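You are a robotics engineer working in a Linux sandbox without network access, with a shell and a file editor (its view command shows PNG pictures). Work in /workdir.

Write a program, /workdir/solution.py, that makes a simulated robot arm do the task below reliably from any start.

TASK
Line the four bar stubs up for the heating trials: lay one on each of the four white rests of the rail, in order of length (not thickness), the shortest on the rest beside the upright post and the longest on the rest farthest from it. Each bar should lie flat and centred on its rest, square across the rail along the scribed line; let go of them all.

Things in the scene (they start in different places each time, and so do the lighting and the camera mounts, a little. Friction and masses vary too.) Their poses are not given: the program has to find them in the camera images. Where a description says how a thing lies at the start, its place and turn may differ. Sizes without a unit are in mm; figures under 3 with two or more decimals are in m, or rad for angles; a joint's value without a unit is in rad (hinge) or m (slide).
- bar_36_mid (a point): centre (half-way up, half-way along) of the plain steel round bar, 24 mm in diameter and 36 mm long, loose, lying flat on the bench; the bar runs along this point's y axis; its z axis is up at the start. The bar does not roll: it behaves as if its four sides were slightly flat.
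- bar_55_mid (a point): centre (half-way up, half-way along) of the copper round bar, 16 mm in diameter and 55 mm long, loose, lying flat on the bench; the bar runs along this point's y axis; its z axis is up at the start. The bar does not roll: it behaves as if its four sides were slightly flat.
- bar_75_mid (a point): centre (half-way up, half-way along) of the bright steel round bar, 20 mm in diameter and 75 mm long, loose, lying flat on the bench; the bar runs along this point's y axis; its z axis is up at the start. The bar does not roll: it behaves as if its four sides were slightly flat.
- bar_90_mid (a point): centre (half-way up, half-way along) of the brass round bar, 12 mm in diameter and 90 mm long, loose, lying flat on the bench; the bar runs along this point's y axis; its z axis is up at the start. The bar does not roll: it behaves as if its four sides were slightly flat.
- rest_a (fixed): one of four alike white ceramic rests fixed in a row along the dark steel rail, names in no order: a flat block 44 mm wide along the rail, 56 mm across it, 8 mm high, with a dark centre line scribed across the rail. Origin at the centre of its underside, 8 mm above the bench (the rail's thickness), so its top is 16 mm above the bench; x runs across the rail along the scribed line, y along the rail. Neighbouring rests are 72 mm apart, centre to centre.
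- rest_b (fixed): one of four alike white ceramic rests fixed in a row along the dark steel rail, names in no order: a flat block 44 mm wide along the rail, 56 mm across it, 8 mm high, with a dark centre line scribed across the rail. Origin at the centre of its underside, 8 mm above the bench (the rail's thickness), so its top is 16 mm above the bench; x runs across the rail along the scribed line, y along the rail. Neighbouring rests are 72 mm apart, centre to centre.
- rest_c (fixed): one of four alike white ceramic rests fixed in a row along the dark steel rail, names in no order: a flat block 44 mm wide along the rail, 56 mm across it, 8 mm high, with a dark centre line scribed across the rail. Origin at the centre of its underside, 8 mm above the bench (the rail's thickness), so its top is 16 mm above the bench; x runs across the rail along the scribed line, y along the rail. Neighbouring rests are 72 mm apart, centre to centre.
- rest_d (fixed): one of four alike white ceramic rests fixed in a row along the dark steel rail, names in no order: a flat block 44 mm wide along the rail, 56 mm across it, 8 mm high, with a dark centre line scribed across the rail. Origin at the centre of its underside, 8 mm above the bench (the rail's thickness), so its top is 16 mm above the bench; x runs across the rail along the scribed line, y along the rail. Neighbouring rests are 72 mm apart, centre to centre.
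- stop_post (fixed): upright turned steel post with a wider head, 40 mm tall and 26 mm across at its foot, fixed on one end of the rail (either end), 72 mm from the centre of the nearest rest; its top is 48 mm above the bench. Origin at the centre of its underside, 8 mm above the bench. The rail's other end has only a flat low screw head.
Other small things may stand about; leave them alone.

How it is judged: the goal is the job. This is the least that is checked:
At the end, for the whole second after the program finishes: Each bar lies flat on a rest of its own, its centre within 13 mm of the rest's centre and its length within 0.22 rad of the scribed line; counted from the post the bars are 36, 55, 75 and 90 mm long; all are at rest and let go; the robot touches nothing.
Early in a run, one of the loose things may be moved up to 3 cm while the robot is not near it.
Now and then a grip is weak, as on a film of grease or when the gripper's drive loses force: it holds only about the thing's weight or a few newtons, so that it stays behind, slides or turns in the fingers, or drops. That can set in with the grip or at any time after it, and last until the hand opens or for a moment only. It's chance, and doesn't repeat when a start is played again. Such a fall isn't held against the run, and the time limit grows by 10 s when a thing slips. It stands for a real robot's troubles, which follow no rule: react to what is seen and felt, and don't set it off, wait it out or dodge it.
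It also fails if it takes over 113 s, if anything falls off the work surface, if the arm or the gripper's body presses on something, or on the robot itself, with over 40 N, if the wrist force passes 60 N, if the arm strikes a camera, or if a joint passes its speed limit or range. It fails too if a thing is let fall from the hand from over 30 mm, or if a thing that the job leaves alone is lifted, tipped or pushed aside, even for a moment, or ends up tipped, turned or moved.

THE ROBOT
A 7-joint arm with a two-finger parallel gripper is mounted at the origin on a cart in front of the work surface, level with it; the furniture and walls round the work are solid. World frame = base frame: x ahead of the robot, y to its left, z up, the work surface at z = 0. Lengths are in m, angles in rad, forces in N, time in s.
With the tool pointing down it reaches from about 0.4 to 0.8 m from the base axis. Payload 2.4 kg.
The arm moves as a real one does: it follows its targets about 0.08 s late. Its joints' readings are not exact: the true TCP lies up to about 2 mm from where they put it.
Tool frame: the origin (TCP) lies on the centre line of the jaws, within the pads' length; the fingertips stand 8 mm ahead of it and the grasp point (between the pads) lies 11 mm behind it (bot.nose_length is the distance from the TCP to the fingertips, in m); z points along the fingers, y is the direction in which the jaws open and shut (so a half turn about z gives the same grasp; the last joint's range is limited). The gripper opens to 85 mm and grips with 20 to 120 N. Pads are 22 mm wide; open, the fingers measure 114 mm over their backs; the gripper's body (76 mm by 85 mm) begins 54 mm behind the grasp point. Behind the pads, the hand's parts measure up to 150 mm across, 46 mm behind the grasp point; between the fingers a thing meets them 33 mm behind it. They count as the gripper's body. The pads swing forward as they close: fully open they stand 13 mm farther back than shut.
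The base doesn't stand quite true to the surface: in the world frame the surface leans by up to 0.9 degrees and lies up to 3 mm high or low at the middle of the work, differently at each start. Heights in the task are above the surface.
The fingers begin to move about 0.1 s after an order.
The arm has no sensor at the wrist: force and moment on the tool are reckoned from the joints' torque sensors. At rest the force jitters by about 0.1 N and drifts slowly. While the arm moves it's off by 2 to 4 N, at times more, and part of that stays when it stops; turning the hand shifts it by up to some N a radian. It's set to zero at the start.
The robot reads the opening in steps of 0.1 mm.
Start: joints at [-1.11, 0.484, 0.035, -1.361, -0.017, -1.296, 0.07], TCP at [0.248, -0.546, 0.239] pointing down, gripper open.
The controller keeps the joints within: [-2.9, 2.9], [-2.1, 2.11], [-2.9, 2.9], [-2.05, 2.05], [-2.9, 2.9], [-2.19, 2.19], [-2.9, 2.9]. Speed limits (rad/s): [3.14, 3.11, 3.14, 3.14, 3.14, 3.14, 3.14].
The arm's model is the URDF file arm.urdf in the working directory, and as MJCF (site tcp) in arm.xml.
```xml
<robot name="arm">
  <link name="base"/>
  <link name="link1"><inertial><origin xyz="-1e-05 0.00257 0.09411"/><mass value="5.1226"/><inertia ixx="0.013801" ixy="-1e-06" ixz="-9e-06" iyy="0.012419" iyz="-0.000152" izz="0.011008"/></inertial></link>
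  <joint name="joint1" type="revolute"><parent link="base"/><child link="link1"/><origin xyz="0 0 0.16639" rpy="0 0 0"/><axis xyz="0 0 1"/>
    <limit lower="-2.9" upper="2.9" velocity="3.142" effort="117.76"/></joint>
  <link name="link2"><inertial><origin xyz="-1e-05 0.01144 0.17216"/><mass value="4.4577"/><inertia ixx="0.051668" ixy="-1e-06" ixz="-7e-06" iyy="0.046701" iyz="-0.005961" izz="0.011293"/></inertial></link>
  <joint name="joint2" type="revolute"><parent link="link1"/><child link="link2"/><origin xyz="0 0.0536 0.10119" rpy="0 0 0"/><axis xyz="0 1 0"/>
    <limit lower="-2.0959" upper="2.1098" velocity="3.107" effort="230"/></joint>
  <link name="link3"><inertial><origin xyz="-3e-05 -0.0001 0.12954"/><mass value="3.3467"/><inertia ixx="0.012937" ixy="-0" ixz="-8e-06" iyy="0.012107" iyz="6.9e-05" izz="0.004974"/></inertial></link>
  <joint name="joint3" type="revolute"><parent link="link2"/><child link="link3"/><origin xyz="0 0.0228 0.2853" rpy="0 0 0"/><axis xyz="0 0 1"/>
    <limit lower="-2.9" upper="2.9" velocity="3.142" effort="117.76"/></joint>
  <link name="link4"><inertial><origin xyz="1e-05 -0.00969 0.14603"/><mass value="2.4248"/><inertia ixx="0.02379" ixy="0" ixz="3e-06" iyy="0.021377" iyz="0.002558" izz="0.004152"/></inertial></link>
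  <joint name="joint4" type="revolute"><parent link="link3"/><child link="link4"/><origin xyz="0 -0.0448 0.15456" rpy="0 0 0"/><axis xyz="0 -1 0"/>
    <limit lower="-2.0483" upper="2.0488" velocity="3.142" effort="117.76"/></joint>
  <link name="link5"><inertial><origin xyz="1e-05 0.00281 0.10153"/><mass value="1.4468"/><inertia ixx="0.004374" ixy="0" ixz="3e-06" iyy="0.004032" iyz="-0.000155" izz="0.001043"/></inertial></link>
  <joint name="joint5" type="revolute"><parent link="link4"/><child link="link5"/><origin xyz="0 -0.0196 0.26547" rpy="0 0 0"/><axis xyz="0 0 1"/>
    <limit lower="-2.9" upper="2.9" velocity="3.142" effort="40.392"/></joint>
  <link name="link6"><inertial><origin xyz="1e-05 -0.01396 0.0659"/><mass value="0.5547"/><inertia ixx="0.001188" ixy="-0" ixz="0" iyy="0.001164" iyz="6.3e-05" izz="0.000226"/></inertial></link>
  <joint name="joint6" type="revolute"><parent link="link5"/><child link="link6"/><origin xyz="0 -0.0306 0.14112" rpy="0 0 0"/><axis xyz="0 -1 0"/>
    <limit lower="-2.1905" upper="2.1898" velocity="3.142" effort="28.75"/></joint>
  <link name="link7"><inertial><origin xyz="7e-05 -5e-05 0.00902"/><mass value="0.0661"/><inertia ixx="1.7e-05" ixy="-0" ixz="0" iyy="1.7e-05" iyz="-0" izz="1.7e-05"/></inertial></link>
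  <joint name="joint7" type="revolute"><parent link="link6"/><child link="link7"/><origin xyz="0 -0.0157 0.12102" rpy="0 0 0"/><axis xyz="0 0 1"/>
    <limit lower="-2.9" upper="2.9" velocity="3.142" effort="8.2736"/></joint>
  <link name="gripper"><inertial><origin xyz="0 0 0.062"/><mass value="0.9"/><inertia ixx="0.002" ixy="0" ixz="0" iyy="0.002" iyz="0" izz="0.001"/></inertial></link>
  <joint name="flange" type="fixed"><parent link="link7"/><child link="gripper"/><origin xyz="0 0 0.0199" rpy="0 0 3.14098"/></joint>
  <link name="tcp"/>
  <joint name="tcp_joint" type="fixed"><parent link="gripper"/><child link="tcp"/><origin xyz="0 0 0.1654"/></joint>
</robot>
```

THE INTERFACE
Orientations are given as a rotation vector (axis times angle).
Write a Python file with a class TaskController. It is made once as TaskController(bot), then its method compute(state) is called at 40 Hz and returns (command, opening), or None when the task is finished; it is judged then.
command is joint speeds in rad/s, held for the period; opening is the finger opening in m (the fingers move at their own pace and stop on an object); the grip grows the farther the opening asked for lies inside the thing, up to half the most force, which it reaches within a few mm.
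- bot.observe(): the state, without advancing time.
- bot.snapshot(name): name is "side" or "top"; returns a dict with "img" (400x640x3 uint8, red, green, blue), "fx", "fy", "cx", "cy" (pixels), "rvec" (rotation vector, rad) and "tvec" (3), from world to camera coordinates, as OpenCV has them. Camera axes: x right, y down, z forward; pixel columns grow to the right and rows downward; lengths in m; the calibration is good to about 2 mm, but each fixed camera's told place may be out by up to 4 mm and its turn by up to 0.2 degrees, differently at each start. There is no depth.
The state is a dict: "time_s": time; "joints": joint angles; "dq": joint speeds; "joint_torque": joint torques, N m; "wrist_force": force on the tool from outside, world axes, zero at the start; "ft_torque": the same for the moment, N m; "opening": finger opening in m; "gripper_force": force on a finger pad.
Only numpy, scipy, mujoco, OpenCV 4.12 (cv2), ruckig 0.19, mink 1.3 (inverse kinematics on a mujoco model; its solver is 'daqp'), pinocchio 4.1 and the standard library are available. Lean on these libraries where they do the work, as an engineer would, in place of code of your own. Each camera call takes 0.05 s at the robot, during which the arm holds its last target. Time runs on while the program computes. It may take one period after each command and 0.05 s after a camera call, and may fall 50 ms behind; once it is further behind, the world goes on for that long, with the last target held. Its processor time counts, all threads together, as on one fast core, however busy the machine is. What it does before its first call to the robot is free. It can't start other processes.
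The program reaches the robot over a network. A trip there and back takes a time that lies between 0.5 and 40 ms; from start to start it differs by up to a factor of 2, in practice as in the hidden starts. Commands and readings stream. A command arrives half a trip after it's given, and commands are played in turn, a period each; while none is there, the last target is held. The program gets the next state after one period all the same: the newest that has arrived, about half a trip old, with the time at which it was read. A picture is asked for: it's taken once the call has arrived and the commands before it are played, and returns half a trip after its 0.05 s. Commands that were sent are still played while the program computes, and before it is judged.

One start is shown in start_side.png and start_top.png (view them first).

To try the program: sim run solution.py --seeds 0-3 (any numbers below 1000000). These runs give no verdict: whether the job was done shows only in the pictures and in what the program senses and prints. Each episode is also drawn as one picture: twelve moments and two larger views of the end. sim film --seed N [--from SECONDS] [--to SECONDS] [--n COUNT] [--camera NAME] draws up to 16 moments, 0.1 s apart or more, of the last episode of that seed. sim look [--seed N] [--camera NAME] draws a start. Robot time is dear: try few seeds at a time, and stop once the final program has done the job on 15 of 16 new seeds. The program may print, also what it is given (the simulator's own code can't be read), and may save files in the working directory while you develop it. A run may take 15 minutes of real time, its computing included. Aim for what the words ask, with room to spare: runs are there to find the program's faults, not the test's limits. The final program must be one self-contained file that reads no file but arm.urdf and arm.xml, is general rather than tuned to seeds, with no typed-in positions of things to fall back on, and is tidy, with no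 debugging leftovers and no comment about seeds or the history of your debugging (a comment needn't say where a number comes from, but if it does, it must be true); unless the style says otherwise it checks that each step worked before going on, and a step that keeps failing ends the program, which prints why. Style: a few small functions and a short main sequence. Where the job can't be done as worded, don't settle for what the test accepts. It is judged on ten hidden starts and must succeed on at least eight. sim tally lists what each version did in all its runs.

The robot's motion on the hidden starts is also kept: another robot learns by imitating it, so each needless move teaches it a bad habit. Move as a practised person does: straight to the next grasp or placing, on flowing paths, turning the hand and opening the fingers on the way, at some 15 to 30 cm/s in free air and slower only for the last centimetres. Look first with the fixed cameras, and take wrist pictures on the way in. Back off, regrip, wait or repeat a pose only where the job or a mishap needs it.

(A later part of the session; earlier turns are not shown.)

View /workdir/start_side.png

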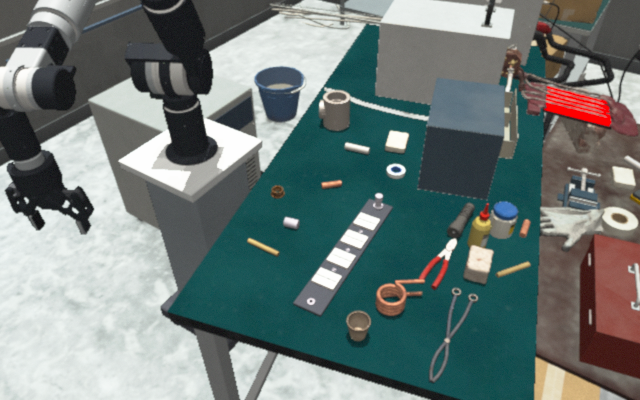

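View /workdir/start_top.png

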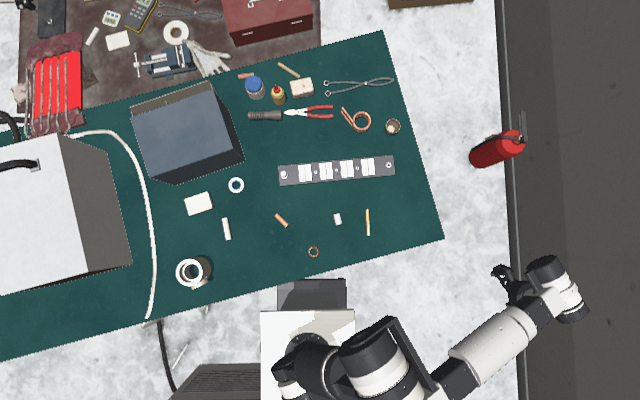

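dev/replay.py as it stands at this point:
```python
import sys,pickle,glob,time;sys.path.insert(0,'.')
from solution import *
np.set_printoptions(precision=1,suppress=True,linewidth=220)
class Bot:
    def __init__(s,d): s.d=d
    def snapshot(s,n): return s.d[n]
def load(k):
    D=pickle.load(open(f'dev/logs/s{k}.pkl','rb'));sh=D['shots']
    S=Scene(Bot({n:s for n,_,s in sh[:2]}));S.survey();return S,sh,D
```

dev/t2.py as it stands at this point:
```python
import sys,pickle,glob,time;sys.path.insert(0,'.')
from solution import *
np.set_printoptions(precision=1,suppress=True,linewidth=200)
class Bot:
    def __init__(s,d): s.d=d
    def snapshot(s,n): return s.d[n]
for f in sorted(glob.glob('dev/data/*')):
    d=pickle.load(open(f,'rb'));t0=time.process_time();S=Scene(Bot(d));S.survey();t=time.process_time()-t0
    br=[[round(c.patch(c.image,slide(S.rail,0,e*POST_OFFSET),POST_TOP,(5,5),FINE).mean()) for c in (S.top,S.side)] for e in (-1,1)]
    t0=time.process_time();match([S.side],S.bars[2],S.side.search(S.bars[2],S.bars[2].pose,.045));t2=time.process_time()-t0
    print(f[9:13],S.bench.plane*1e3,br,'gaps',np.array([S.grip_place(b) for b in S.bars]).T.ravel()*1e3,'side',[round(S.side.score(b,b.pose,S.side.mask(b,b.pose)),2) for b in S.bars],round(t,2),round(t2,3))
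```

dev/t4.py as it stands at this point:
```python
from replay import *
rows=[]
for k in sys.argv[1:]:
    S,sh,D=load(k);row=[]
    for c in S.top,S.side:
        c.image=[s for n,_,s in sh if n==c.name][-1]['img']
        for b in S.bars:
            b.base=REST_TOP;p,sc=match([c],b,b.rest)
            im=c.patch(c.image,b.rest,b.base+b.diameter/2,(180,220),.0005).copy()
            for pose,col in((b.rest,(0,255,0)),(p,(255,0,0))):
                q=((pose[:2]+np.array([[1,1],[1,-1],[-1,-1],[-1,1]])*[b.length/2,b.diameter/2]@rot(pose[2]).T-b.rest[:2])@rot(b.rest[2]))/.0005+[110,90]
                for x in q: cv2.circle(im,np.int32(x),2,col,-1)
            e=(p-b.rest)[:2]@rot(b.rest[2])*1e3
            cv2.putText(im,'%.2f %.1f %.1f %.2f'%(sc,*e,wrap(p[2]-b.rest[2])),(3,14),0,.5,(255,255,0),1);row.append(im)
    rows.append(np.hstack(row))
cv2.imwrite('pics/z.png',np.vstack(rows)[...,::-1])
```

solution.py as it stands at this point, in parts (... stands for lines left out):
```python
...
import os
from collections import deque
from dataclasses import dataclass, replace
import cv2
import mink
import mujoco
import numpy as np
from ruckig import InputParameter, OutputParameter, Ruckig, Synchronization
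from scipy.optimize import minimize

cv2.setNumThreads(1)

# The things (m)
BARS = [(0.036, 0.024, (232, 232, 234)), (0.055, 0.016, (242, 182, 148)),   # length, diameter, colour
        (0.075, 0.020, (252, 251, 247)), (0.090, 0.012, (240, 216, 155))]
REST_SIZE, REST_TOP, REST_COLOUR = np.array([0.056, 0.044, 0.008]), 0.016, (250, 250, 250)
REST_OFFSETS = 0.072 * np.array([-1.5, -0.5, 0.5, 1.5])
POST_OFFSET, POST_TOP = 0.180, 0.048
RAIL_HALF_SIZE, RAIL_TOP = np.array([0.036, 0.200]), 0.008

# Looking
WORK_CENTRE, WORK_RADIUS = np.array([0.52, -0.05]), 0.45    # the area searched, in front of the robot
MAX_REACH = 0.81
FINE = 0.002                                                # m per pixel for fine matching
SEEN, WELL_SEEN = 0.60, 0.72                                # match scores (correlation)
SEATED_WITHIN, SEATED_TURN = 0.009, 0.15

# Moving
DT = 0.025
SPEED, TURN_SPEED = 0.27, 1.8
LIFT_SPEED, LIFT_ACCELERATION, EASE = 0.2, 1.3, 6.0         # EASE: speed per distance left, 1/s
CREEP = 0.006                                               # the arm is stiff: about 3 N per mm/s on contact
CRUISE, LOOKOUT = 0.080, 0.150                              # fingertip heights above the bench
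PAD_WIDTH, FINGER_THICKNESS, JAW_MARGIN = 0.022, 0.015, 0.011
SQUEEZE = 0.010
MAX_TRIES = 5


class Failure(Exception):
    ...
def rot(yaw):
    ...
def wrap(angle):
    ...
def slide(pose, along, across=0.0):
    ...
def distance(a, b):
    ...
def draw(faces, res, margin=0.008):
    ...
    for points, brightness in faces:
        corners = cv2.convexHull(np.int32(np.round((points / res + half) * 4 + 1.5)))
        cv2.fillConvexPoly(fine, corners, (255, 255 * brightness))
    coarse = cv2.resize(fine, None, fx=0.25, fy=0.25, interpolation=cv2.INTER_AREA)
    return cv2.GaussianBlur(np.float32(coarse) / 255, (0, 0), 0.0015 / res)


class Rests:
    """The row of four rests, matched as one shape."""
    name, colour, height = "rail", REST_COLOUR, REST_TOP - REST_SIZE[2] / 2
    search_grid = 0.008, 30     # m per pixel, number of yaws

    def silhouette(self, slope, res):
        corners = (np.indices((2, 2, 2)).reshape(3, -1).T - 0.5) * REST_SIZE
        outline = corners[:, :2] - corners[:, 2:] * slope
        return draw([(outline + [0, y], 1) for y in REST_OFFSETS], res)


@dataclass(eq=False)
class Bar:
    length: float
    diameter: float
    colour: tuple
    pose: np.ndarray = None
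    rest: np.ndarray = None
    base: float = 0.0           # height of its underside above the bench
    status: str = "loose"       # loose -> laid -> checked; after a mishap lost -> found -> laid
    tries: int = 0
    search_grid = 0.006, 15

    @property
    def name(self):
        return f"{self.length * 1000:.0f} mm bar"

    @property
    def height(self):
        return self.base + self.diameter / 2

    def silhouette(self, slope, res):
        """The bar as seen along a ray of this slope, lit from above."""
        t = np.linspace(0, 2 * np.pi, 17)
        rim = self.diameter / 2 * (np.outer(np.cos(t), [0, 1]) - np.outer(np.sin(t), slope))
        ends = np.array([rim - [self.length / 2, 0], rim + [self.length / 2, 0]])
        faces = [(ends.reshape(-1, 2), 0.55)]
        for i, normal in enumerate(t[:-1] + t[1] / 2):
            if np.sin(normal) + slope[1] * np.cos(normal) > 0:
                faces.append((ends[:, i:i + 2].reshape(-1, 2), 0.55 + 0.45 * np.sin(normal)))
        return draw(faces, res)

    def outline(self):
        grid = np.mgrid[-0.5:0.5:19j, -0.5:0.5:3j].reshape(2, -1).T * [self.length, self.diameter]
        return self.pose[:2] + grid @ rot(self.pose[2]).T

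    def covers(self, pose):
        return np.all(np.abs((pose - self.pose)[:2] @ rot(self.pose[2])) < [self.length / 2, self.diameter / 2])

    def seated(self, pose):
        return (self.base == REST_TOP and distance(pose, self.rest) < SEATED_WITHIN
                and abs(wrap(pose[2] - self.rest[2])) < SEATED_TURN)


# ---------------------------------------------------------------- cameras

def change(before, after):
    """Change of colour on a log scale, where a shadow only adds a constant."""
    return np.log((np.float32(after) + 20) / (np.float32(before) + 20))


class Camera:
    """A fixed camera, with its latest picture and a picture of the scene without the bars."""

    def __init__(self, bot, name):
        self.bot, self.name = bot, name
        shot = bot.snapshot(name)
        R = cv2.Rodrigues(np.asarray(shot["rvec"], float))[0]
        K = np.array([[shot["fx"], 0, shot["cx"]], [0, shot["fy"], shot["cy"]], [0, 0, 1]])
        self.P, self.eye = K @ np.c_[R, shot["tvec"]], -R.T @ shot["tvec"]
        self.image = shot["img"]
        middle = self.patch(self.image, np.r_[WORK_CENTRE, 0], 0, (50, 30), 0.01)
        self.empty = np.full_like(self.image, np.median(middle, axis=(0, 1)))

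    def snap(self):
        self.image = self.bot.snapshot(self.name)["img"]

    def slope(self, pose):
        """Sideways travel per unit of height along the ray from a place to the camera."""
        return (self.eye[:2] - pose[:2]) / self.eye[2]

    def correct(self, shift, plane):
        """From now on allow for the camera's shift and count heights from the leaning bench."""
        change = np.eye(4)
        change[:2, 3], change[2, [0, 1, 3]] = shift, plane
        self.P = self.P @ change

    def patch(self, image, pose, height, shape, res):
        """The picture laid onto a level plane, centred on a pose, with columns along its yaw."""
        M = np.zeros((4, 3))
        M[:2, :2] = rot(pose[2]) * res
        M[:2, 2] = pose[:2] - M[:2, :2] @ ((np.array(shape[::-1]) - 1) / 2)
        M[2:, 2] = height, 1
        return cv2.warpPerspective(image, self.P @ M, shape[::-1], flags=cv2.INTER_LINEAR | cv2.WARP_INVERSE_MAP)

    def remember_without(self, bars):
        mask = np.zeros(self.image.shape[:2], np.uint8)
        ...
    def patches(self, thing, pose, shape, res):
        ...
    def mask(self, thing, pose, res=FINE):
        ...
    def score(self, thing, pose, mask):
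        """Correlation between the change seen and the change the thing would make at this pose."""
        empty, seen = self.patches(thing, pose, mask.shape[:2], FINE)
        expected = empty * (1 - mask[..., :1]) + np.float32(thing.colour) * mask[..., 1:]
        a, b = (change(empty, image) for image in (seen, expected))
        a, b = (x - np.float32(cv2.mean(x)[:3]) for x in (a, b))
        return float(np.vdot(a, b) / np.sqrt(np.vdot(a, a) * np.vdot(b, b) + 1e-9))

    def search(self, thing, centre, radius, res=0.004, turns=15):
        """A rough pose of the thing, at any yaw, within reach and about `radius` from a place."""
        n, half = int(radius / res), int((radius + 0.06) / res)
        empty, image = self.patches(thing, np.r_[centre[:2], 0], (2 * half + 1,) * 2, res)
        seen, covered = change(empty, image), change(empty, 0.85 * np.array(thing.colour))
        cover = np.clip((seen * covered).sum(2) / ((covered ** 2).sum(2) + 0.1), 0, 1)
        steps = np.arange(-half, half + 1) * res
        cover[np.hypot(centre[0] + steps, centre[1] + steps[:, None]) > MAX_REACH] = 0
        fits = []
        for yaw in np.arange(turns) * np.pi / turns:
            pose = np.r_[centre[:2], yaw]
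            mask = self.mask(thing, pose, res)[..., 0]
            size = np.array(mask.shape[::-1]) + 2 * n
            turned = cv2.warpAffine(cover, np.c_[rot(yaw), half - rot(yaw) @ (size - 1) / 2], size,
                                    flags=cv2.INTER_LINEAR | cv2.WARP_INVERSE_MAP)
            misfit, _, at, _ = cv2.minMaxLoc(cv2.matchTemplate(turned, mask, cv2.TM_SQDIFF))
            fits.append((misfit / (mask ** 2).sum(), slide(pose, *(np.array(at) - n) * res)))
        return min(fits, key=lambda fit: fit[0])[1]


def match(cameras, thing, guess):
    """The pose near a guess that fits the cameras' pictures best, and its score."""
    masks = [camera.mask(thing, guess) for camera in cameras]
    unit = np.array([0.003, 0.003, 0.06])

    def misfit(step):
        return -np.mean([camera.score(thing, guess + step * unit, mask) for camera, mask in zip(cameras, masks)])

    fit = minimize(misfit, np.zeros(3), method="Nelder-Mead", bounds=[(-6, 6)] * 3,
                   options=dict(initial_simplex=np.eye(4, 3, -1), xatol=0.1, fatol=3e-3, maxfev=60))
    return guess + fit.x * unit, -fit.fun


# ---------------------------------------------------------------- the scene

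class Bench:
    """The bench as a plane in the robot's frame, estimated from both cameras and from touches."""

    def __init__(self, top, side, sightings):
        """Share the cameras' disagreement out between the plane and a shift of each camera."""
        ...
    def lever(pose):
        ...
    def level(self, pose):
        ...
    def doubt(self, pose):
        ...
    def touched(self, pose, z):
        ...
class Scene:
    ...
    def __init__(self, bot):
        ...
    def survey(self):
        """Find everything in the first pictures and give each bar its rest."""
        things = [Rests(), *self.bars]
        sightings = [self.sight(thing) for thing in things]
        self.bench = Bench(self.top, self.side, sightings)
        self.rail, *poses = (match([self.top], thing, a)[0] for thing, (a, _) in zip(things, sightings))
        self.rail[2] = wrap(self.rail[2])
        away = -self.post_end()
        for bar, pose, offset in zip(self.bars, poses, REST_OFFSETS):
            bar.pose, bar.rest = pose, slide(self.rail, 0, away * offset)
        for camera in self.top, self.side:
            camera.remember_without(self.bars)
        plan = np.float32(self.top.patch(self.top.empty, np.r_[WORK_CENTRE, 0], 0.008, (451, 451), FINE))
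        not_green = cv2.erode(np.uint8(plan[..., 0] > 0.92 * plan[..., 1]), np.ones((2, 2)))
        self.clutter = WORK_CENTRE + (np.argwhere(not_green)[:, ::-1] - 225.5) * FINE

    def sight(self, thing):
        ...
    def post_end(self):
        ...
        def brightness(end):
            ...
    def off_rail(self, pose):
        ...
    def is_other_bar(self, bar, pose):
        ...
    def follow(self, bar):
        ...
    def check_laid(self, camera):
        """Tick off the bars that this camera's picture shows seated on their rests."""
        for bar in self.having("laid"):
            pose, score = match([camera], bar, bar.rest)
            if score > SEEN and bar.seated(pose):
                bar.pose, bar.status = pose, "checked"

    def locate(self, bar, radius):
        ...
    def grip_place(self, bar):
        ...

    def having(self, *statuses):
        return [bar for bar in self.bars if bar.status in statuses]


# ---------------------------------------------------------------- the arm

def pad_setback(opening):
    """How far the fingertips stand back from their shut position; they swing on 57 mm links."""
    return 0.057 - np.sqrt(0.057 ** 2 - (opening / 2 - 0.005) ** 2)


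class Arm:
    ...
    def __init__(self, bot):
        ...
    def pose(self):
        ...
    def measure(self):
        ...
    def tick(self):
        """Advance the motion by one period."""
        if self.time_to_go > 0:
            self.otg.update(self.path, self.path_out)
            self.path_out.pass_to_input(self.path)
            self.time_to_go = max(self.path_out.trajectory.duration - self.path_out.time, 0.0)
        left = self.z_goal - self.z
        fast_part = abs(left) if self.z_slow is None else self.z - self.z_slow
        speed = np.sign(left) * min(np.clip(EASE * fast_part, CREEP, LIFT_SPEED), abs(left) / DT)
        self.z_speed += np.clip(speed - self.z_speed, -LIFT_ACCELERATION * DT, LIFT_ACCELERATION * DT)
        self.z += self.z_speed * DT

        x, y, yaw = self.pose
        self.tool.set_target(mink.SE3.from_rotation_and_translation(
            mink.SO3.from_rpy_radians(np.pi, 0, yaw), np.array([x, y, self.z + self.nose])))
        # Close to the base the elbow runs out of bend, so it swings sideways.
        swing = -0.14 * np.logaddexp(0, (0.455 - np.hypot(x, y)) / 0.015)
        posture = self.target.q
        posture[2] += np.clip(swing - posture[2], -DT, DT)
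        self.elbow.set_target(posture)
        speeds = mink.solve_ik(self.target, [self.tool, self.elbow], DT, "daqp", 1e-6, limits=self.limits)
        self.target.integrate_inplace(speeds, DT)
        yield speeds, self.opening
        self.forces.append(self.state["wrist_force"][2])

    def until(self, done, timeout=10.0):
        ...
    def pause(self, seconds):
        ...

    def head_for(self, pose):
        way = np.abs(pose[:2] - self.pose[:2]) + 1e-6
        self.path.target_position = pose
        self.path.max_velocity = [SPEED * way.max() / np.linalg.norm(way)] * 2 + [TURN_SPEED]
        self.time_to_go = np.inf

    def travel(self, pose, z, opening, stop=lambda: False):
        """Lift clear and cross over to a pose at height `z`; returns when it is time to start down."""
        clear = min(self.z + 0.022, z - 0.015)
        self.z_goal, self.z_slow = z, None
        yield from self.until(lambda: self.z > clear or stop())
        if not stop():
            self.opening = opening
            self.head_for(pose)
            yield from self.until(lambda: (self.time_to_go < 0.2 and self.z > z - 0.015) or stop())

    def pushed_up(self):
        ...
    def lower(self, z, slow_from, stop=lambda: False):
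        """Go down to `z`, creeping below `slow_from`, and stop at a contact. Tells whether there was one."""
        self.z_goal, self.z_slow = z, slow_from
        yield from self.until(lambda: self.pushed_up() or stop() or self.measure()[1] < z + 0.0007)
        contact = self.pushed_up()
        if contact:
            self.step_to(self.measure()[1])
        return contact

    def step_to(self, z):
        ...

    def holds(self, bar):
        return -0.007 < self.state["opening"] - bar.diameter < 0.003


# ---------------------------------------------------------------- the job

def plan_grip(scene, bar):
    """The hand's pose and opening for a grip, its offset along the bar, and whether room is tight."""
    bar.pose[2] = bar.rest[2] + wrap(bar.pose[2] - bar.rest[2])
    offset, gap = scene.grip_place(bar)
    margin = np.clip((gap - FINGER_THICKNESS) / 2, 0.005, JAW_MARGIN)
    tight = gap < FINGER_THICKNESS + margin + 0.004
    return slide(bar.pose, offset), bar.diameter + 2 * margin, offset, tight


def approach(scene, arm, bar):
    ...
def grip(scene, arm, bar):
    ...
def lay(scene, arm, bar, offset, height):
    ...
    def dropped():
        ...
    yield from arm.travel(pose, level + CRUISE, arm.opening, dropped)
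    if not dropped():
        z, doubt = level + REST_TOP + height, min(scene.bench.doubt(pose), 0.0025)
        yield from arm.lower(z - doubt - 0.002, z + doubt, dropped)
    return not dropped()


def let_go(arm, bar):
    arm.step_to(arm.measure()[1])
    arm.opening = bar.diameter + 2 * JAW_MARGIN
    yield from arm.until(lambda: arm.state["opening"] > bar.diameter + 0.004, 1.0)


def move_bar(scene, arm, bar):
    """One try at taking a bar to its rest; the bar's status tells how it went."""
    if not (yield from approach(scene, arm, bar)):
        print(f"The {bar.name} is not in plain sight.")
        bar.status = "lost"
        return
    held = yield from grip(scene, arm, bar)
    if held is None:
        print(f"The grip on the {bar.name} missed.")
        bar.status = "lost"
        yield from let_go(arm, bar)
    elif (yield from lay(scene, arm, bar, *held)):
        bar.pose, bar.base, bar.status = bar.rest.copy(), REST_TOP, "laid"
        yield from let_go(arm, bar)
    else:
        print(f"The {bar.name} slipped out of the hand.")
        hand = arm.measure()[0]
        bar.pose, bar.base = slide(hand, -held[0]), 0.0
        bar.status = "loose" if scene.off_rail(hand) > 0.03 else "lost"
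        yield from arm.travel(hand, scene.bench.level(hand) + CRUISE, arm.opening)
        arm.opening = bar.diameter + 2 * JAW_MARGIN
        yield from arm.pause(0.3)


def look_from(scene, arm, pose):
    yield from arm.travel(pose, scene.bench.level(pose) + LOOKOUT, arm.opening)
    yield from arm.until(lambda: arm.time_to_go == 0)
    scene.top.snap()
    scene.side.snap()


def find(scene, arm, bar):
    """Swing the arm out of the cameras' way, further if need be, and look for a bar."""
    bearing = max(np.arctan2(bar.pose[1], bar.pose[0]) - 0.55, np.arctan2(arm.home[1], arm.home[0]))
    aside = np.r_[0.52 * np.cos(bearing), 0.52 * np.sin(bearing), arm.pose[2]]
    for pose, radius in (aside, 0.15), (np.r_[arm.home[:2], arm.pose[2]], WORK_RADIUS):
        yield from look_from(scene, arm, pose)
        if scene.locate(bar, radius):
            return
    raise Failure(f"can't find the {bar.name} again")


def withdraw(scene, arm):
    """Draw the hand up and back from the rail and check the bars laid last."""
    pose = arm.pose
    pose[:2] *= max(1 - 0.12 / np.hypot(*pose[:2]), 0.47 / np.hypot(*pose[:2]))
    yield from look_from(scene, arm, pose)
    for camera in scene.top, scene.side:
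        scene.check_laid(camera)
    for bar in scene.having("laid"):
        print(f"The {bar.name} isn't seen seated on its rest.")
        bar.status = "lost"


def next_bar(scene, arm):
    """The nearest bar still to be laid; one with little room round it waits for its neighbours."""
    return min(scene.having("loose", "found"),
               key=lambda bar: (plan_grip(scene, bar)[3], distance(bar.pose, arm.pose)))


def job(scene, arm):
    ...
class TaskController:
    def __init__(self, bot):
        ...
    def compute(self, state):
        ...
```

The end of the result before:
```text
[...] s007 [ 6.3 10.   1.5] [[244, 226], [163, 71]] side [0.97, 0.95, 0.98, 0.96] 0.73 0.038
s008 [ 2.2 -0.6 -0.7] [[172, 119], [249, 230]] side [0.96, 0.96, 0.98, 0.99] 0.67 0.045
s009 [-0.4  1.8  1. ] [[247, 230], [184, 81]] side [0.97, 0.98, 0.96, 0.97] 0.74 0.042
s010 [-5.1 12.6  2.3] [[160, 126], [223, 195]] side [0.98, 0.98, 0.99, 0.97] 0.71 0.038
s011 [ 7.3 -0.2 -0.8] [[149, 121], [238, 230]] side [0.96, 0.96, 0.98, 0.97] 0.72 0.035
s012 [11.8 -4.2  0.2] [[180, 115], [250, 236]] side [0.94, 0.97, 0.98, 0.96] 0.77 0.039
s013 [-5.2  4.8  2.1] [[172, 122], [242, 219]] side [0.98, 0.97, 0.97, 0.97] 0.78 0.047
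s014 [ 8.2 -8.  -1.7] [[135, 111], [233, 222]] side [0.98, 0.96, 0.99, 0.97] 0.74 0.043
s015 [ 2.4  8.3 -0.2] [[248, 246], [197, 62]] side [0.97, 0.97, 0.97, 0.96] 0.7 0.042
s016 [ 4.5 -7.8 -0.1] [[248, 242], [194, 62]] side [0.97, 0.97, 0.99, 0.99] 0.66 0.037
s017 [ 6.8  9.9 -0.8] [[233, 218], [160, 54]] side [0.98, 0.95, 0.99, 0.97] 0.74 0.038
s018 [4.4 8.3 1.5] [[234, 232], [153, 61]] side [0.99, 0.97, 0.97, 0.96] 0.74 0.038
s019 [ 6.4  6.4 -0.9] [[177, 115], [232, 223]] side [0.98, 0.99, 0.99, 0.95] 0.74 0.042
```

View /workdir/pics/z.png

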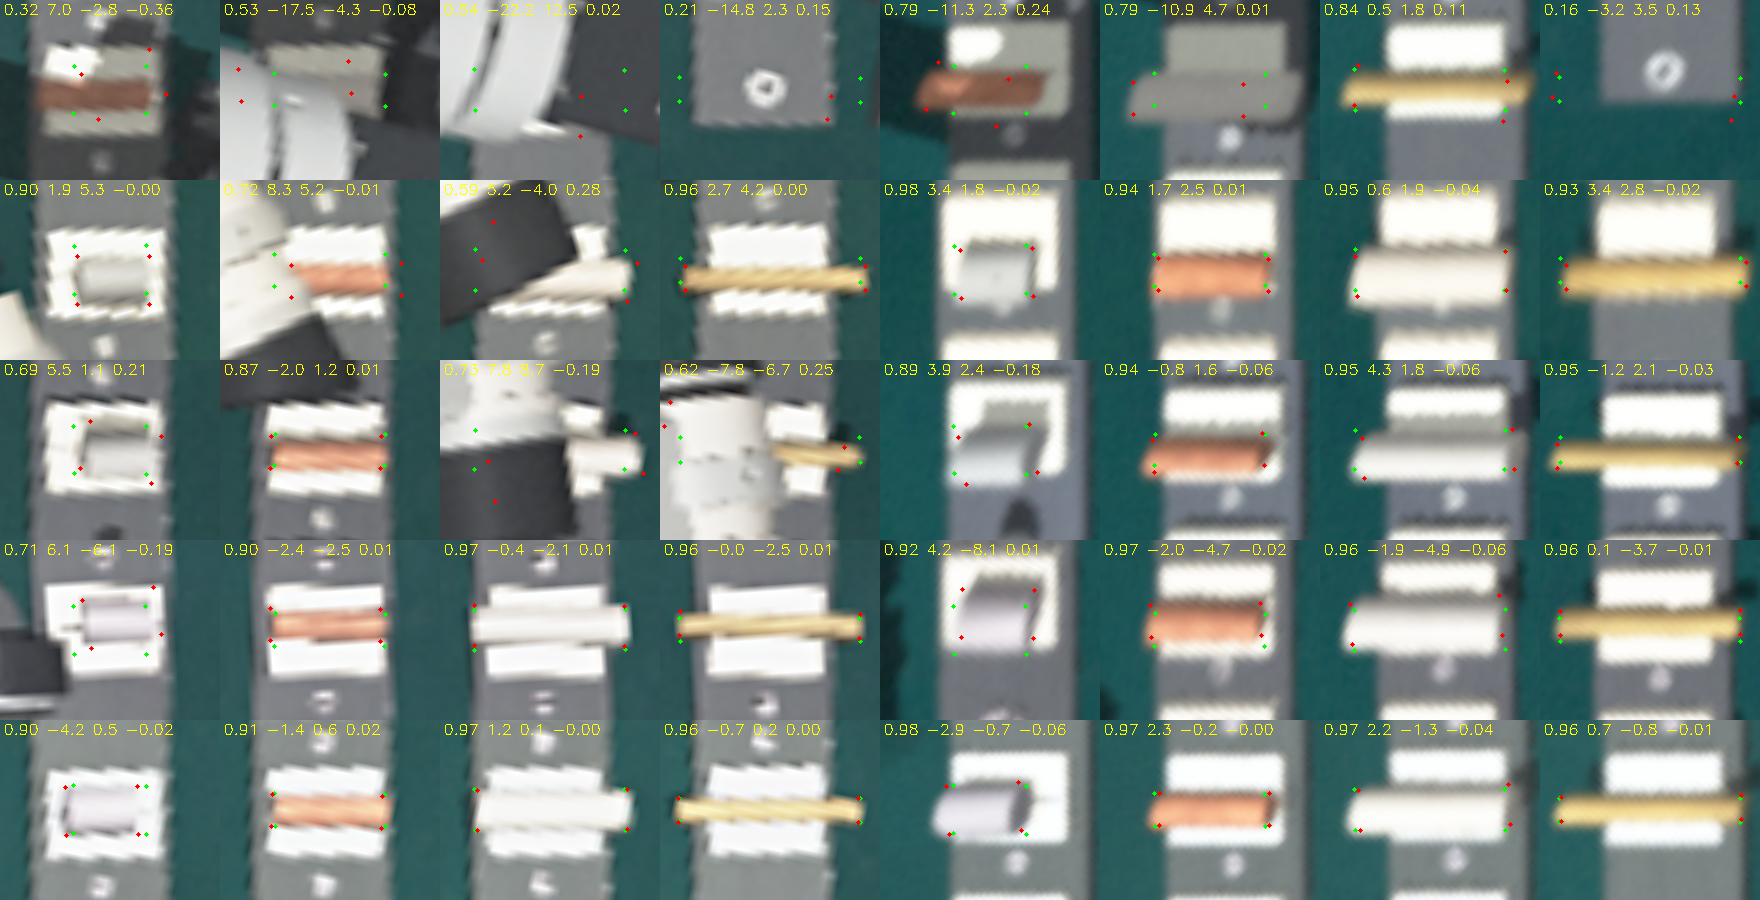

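```bash
cd /workdir; cat > dev/ed.py <<'E'
s=open('solution.py').read()
def rep(a,b):
    global s
    assert s.count(a)==1,(a,s.count(a)); s=s.replace(a,b)
def between(a,b,new):
    global s
    i=s.index(a);j=s.index(b,i);s=s[:i]+new+s[j:]
def save(): open('solution.py','w').write(s)
E
python - <<'E'
import sys;sys.path.insert(0,'dev')
from ed import *
between("class Rests:","@dataclass",'''class Rail:
    """The dark plate and its four white rests, matched as one shape."""
    name, colour, height = "rail", REST_COLOUR, REST_TOP
    search_grid = 0.008, 30     # m per pixel, number of yaws

    def silhouette(self, slope, res):
        corners, down = np.array([[1, 1], [1, -1], [-1, -1], [-1, 1]]), (REST_TOP - RAIL_TOP) * slope
        faces = [(corners * RAIL_HALF_SIZE + down, 0.42)]
        for offset in REST_OFFSETS:
            top = corners * REST_HALF_SIZE + [0, offset]
            faces += [(np.vstack([top, top + down]), 0.75), (top, 1)]
        return draw(faces, res)


''')
rep("REST_SIZE, REST_TOP, REST_COLOUR = np.array([0.056, 0.044, 0.008])","REST_HALF_SIZE, REST_TOP, REST_COLOUR = np.array([0.028, 0.022])")
rep("[Rests(), *self.bars]","[Rail(), *self.bars]")
rep("0.85 * np.array(thing.colour)","thing.colour")
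rep("res)[..., 0]\n","res)[..., 1]\n")
between("def match(","# ---------------------------------------------------------------- the scene",'''def match(cameras, thing, guess, trust=0.0):
    """The pose near a guess that fits the pictures best, and its score; `trust` favours the guess."""
    masks = [camera.mask(thing, guess) for camera in cameras]
    unit = np.array([0.003, 0.003, 0.04])

    def misfit(step):
        scores = [camera.score(thing, guess + step * unit, mask) for camera, mask in zip(cameras, masks)]
        return trust * step @ step - np.mean(scores)

    fit = minimize(misfit, np.zeros(3), method="Nelder-Mead", bounds=[(-7, 7)] * 3,
                   options=dict(initial_simplex=np.eye(4, 3, -1), xatol=0.1, fatol=3e-3, maxfev=60))
    return guess + fit.x * unit, -fit.fun


''')
rep("match([camera], bar, bar.rest)\n            if score > SEEN","match([camera], bar, bar.rest, trust=0.003)\n            if score > WELL_SEEN")
rep("SEATED_WITHIN, SEATED_TURN = 0.009, 0.15","SEATED_WITHIN, SEATED_TURN = 0.0095, 0.15")
rep("0.2, 1.3, 6.0 ","0.2, 1.4, 6.5 ");rep("CREEP = 0.006","CREEP = 0.009")
rep("MAX_REACH = 0.81","MIN_REACH, MAX_REACH = 0.38, 0.81")
rep('''        x, y, yaw = self.pose
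''','''        x, y, yaw = self.pose
        radius = MIN_REACH + soft_plus(np.hypot(x, y) - MIN_REACH, 0.005)    # paths bend round the base
        x, y = np.array([x, y]) * radius / np.hypot(x, y)
''')
rep("swing = -0.14 * np.logaddexp(0, (0.455 - np.hypot(x, y)) / 0.015)","swing = -9 * soft_plus(0.455 - radius, 0.015)")
rep("def pad_setback(",'''def soft_plus(x, width):
    return width * np.logaddexp(0, x / width)


def pad_setback(''')
rep("self.time_to_go < 0.2 and","self.time_to_go < 0.35 and")
rep("< z + 0.0007)","< z + 0.002)")
between("def plan_grip(","def let_go",'''@dataclass
class Grip:
    pose: np.ndarray
    opening: float
    offset: float               # from the bar's middle, along it
    awkward: bool               # a finger may land on something, or the bar is off the bench
    height: float = None        # of the fingertips above the bar's underside, once it is held


def plan_grip(scene, bar):
    bar.pose[2] = bar.rest[2] + wrap(bar.pose[2] - bar.rest[2])
    offset, gap = scene.grip_place(bar)
    room = gap - FINGER_THICKNESS
    margin = np.clip(room / 2, 0.005, JAW_MARGIN) if room > 0.005 else JAW_MARGIN
    return Grip(slide(bar.pose, offset), bar.diameter + 2 * margin, offset, room < margin + 0.004 or bar.base > 0)


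def approach(scene, arm, bar):
    """Bring the open hand over a bar, with a look on the way in. Returns the grip, or None if it's gone."""
    grip = plan_grip(scene, bar)
    level = scene.bench.level(grip.pose)
    yield from arm.travel(grip.pose, level + CRUISE, grip.opening)
    if bar.status == "found":
        return grip
    arm.z_goal = level + HOVER
    yield from arm.pause(0.125)
    scene.side.snap()
    seen = [other for other in scene.having("loose") if scene.follow(other)]
    if bar not in seen or scene.off_rail(bar.pose) < 0.015:
        return None
    planned, grip = grip, plan_grip(scene, bar)
    arm.opening = grip.opening
    if not np.allclose(grip.pose, planned.pose):
        yield from arm.travel(grip.pose, level + HOVER, grip.opening, lead=0.15)
    return grip


def take(scene, arm, bar, grip):
    """Lower the fingers round a bar and close them. Tells whether they hold it."""
    level, doubt = scene.bench.level(grip.pose), scene.bench.doubt(grip.pose)
    setback = pad_setback(grip.opening)
    # The fingertips belong halfway between the bench and the bar's axis.
    z, slow_from = level + bar.diameter / 4, level - setback + doubt
    if grip.awkward:
        z, slow_from = level + bar.base - setback - 0.003, level + max(bar.base + bar.diameter, REST_TOP)
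    elif doubt > bar.diameter / 5 or bar.tries > 1:     # unsure of that height: feel for the bench
        z = level - setback - doubt - 0.006
    if (yield from arm.lower(z, slow_from)):
        touch = arm.z + setback
        if touch - level > bar.base + bar.diameter / 2 + doubt:
            return False
        if not grip.awkward:
            scene.bench.touched(grip.pose, touch)
        arm.step_to(touch + 0.0015)
    elif arm.z_goal < level + bar.base:                 # nothing felt: leave the pads room to swing
        arm.step_to(arm.measure()[1] + setback + 0.001)
    grip.height = arm.z_goal - scene.bench.level(grip.pose) - bar.base
    arm.opening = bar.diameter - SQUEEZE
    yield from arm.pause(0.125)
    if scene.having("laid"):                            # the arm stands still while the fingers close
        scene.top.snap()
        scene.check_laid(scene.top)
    yield from arm.until(lambda: arm.holds(bar) and arm.state["gripper_force"] > 1, 0.4)
    return arm.holds(bar)


def lay(scene, arm, bar, grip):
    """Carry the held bar to its rest and set it down. Tells whether it stayed in the hand."""
    def dropped():
        return not arm.holds(bar)

    level = scene.bench.level(bar.rest)
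    yield from arm.travel(slide(bar.rest, grip.offset), level + CRUISE, arm.opening, stop=dropped)
    if not dropped():
        z, doubt = level + REST_TOP + max(grip.height, 0), 0.010 if grip.awkward else 0.001
        yield from arm.lower(z - doubt - 0.005, z + doubt, stop=dropped)
    return not dropped()


''')
rep("CRUISE, LOOKOUT = 0.080, 0.150              ","HOVER, CRUISE, LOOKOUT = 0.055, 0.085, 0.150")
rep("opening, stop=lambda: False):\n        \"\"\"Lift clear and cross over to a pose at height `z`; returns when it is time to start down.\"\"\"","opening, lead=0.35, stop=lambda: False):\n        \"\"\"Lift clear and cross over to a pose at height `z`; returns `lead` seconds before arriving.\"\"\"")
rep("self.time_to_go < 0.35 and","self.time_to_go < lead and")
between("def move_bar","def look_from",'''def after_slip(scene, arm, bar, grip):
    """Note where a bar fell, and hover there with open fingers while it comes to rest."""
    hand = arm.measure()[0]
    bar.pose, bar.base = slide(hand, -grip.offset), 0.0
    bar.status = "loose" if scene.off_rail(hand) > 0.03 else "lost"
    yield from arm.travel(hand, scene.bench.level(hand) + CRUISE, bar.diameter + 2 * JAW_MARGIN)
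    yield from arm.pause(0.25)


def move_bar(scene, arm, bar):
    """One try at taking a bar to its rest; the bar's status tells how it went."""
    grip = yield from approach(scene, arm, bar)
    if grip is None:
        print(f"The {bar.name} is not in plain sight.")
        bar.status = "lost"
    elif not (yield from take(scene, arm, bar, grip)):
        print(f"The grip on the {bar.name} missed.")
        bar.status = "lost"
        yield from let_go(arm, bar)
    elif not (yield from lay(scene, arm, bar, grip)):
        print(f"The {bar.name} slipped out of the hand.")
        yield from after_slip(scene, arm, bar, grip)
    else:
        bar.pose, bar.base, bar.status = bar.rest.copy(), REST_TOP, "laid"
        yield from let_go(arm, bar)


''')
rep('''    yield from arm.travel(pose, scene.bench.level(pose) + LOOKOUT, arm.opening)
    yield from arm.until(lambda: arm.time_to_go == 0)
    scene.top.snap()
    scene.side.snap()
''','''    """Take both pictures with the hand raised over a place, and check the laid bars in them."""
    yield from arm.travel(pose, scene.bench.level(pose) + LOOKOUT, arm.opening, lead=DT)
    for camera in scene.top, scene.side:
        camera.snap()
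        scene.check_laid(camera)
''')
rep('''    bearing = max(''','''    for other in scene.having("checked"):               # it may have knocked one of them
        other.status = "laid"
    bearing = max(''')
rep('''    for camera in scene.top, scene.side:
        scene.check_laid(camera)
    for bar''','    for bar')
rep("(plan_grip(scene, bar)[3], ","(plan_grip(scene, bar).awkward, ")
save()
E
sed -i 's/p,sc=match(\[c\],b,b.rest)/p,sc=match([c],b,b.rest,.003)/' dev/t4.py
python dev/t4.py 0 1 2 3 4; OMP_NUM_THREADS=1 python dev/t2.py | sed 's/gaps.*side/side/'
cat > dev/t5.py <<'E'
from replay import *
# margin of the rail match against one-rest shifts, and path tracking close to the base
for f in sorted(glob.glob('dev/data/*')):
    S=Scene(Bot(pickle.load(open(f,'rb'))));c=S.top
    p,sc=match([c],Rail(),c.search(Rail(),WORK_CENTRE,WORK_RADIUS,*Rail.search_grid))
    print(f[9:13],(p*1e3).round(),round(sc,2),[round(match([c],Rail(),slide(p,0,d))[1],2) for d in(-.072,.072)],round(match([S.side],Rail(),p)[1],2))
class B:
    nose_length=.008
    def observe(s): return dict(joints=np.array([-1.11,0.484,0.035,-1.361,-0.017,-1.296,0.07]),wrist_force=np.zeros(3))
for goals in ([(.33,.27,1.9),(.55,-.3,0)],[(.38,-.2,1.9),(.55,.08,0),(.39,0,-1.9)],[(.33,.27,-1.9),(.7,0,0.3),(.38,-.33,1.92)]):
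    a=Arm(B())
    for g in goals:
        E=[];V=[];Q=[]
        def go():
            yield from a.travel(np.array(g),.085,.04); yield from a.lower(.003,.003)
        for v,_ in go():
            a.state=dict(a.state,joints=a.target.q);E.append(a.tool.compute_error(a.target));V.append(v);Q.append(a.target.q)
        print(g,len(E)*DT,'err',np.abs(E).max(0)*1e3,'end',np.abs(E[-1])*1e3,'v',np.abs(V).max(0),'acc',np.abs(np.diff(V,axis=0)).max(0)/DT,'q',np.abs(Q).max(0))
E
python dev/t5.py
```

View /workdir/pics/z.png

```text
s000 [-5.  10.3  1.9] [[233, 232], [169, 62]] side [0.97, 0.98, 0.98, 0.99] 0.86 0.042
s001 [-10.3  -1.5  -1.1] [[230, 222], [179, 56]] side [0.98, 0.98, 0.96, 0.98] 0.8 0.038
s002 [ 3.8 12.9 -0.2] [[152, 118], [230, 230]] side [0.98, 0.93, 0.98, 0.93] 0.79 0.049
s003 [ 8.9 -3.6 -1. ] [[159, 119], [243, 224]] side [0.98, 0.98, 0.98, 0.98] 0.86 0.045
s004 [-7.7  6.6  0.2] [[245, 235], [200, 74]] side [0.98, 0.98, 0.97, 0.96] 0.8 0.043
s005 [-2.7 16.   0.8] [[249, 237], [194, 67]] side [0.98, 0.96, 0.99, 0.96] 0.79 0.047
s006 [-9.  -0.2  1.3] [[168, 118], [248, 242]] side [0.98, 0.96, 0.97, 0.98] 0.82 0.044
s007 [3.1 9.3 1.4] [[244, 228], [165, 71]] side [0.97, 0.95, 0.98, 0.98] 0.83 0.039
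s008 [-2.7 -1.2 -0.8] [[177, 119], [249, 234]] side [0.96, 0.97, 0.98, 0.98] 0.8 0.059
s009 [-6.9  1.1  1. ] [[247, 233], [192, 76]] side [0.97, 0.98, 0.96, 0.98] 0.81 0.046
s010 [-9.6 12.7  2.2] [[163, 126], [224, 204]] side [0.98, 0.98, 0.99, 0.98] 0.73 0.045
s011 [ 3.8 -0.3 -0.8] [[152, 121], [238, 232]] side [0.96, 0.96, 0.98, 0.97] 0.72 0.035
s012 [ 7.4 -4.5  0. ] [[189, 115], [250, 239]] side [0.94, 0.97, 0.98, 0.96] 0.76 0.036
s013 [-11.6   5.9   2. ] [[179, 122], [242, 231]] side [0.98, 0.97, 0.97, 0.97] 0.75 0.036
s014 [ 5.1 -7.6 -1.7] [[138, 112], [234, 223]] side [0.98, 0.96, 0.99, 0.97] 0.83 0.049
s015 [-1.2  8.4 -0.2] [[248, 247], [200, 62]] side [0.97, 0.97, 0.97, 0.96] 0.78 0.048
s016 [-1.1 -8.2 -0.1] [[248, 242], [192, 62]] side [0.97, 0.97, 0.99, 0.99] 0.69 0.039
s017 [ 1.7  9.4 -0.9] [[233, 221], [169, 54]] side [0.98, 0.95, 0.99, 0.97] 0.82 0.035
s018 [0.2 8.  1.4] [[235, 233], [158, 61]] side [0.99, 0.97, 0.97, 0.96] 0.81 0.045
s019 [ 2.1  5.5 -1.1] [[182, 114], [233, 227]] side [0.98, 0.99, 0.99, 0.95] 0.83 0.04
s000 [ 674. -131. 2867.] 0.95 [np.float64(0.75), np.float64(0.75)] 0.97
s001 [549. -70. 251.] 0.95 [np.float64(0.75), np.float64(0.75)] 0.97
s002 [ 619. -163. 2909.] 0.96 [np.float64(0.76), np.float64(0.67)] 0.95
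s003 [ 622. -112.   48.] 0.95 [np.float64(0.74), np.float64(0.75)] 0.95
s004 [ 635. -200. 2904.] 0.91 [np.float64(0.74), np.float64(0.58)] 0.96
s005 [ 625. -166. 3017.] 0.93 [np.float64(0.74), np.float64(0.62)] 0.97
s006 [ 615. -196. 3073.] 0.91 [np.float64(0.73), np.float64(0.56)] 0.95
s007 [ 682.  -57. 2987.] 0.94 [np.float64(0.74), np.float64(0.75)] 0.96
s008 [630. -66. 160.] 0.93 [np.float64(0.73), np.float64(0.72)] 0.95
s009 [645. -28. 156.] 0.93 [np.float64(0.74), np.float64(0.7)] 0.96
s010 [ 663. -130. 2942.] 0.94 [np.float64(0.74), np.float64(0.72)] 0.95
s011 [ 660. -125. 2879.] 0.95 [np.float64(0.75), np.float64(0.75)] 0.94
s012 [ 671.  -43. 2960.] 0.93 [np.float64(0.74), np.float64(0.75)] 0.95
s013 [ 682.  -70. 3007.] 0.93 [np.float64(0.73), np.float64(0.73)] 0.95
s014 [ 620. -141.  205.] 0.96 [np.float64(0.64), np.float64(0.75)] 0.95
s015 [ 563.  -78. 2885.] 0.88 [np.float64(0.7), np.float64(0.72)] 0.96
s016 [ 638. -127. 3057.] 0.94 [np.float64(0.74), np.float64(0.74)] 0.97
s017 [ 668. -112. 3066.] 0.96 [np.float64(0.74), np.float64(0.74)] 0.98
s018 [ 664. -159. 2906.] 0.96 [np.float64(0.75), np.float64(0.66)] 0.97
s019 [ 625.  -70. 2896.] 0.94 [np.float64(0.75), np.float64(0.74)] 0.96
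(0.33, 0.27, 1.9) 3.875 err [0.2 0.3 0.2 0.4 0.2 0.1] end [0. 0. 0. 0. 0. 0.] v [2.2 0.5 1.9 0.9 1.1 0.7 1.4] acc [26.9 18.3 37.1  9.6 31.1  6.7 26.5] q [1.2 0.6 0.7 2.  0.4 1.3 1.4]
(0.55, -0.3, 0) 3.2750000000000004 err [0.  0.  0.  0.1 0.1 0. ] end [0. 0. 0. 0. 0. 0.] v [1.2 0.4 0.7 0.6 0.4 0.5 0.6] acc [2.  3.2 2.2 3.2 2.9 3.6 2.1] q [1.  0.8 0.5 2.  0.2 1.  1.4]
(0.38, -0.2, 1.9) 2.5250000000000004 err [0.1 0.1 0.1 0.1 0.2 0.1] end [0. 0. 0. 0. 0. 0.] v [0.8 0.4 1.  0.7 0.5 0.6 1.5] acc [15.9  4.5 23.7  9.5 11.   5.6  7.3] q [1.1 0.5 0.3 2.  0.2 1.3 2.5]
(0.55, 0.08, 0) 2.2 err [0.1 0.2 0.  0.1 0.1 0. ] end [0. 0. 0. 0. 0. 0.] v [0.4 0.5 0.3 0.4 0.3 0.5 2.3] acc [2.5 3.1 2.6 2.7 2.2 3.3 8.2] q [0.2 0.7 0.3 2.  0.2 0.9 2.5]
(0.39, 0, -1.9) 2.1 err [0.1 0.2 0.1 0.7 0.4 0.1] end [0. 0. 0. 0. 0. 0.] v [0.7 0.8 1.  0.5 1.2 0.4 1.7] acc [14.   7.  18.7  2.4 13.8  3.1 10.8] q [0.6 0.7 0.6 2.  0.6 0.9 1.7]
(0.33, 0.27, -1.9) 3.875 err [0.3 0.1 0.2 0.2 0.4 0.1] end [0. 0. 0. 0. 0. 0.] v [2.2 0.5 1.9 0.9 1.1 0.7 1.3] acc [27.1 18.5 37.4  9.6 31.4  6.8 26.8] q [1.2 0.6 0.7 2.  0.4 1.3 2.5]
(0.7, 0, 0.3) 2.6750000000000003 err [0.2 0.2 0.  0.1 0.  0. ] end [0. 0. 0. 0. 0. 0.] v [1.1 0.5 0.6 0.8 0.4 0.5 1.7] acc [4.8 3.2 2.6 4.2 2.4 3.9 8.1] q [1.  0.9 0.3 2.  0.2 1.1 2.5]
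(0.38, -0.33, 1.92) 2.6500000000000004 err [0.1 0.1 0.  0.  0.  0. ] end [0. 0. 0. 0. 0. 0.] v [0.5 0.4 0.  0.7 0.  0.5 1.5] acc [2.4 2.6 0.  4.1 0.  3.7 6.9] q [0.6 0.9 0.  1.9 0.  1.1 2.6]
```

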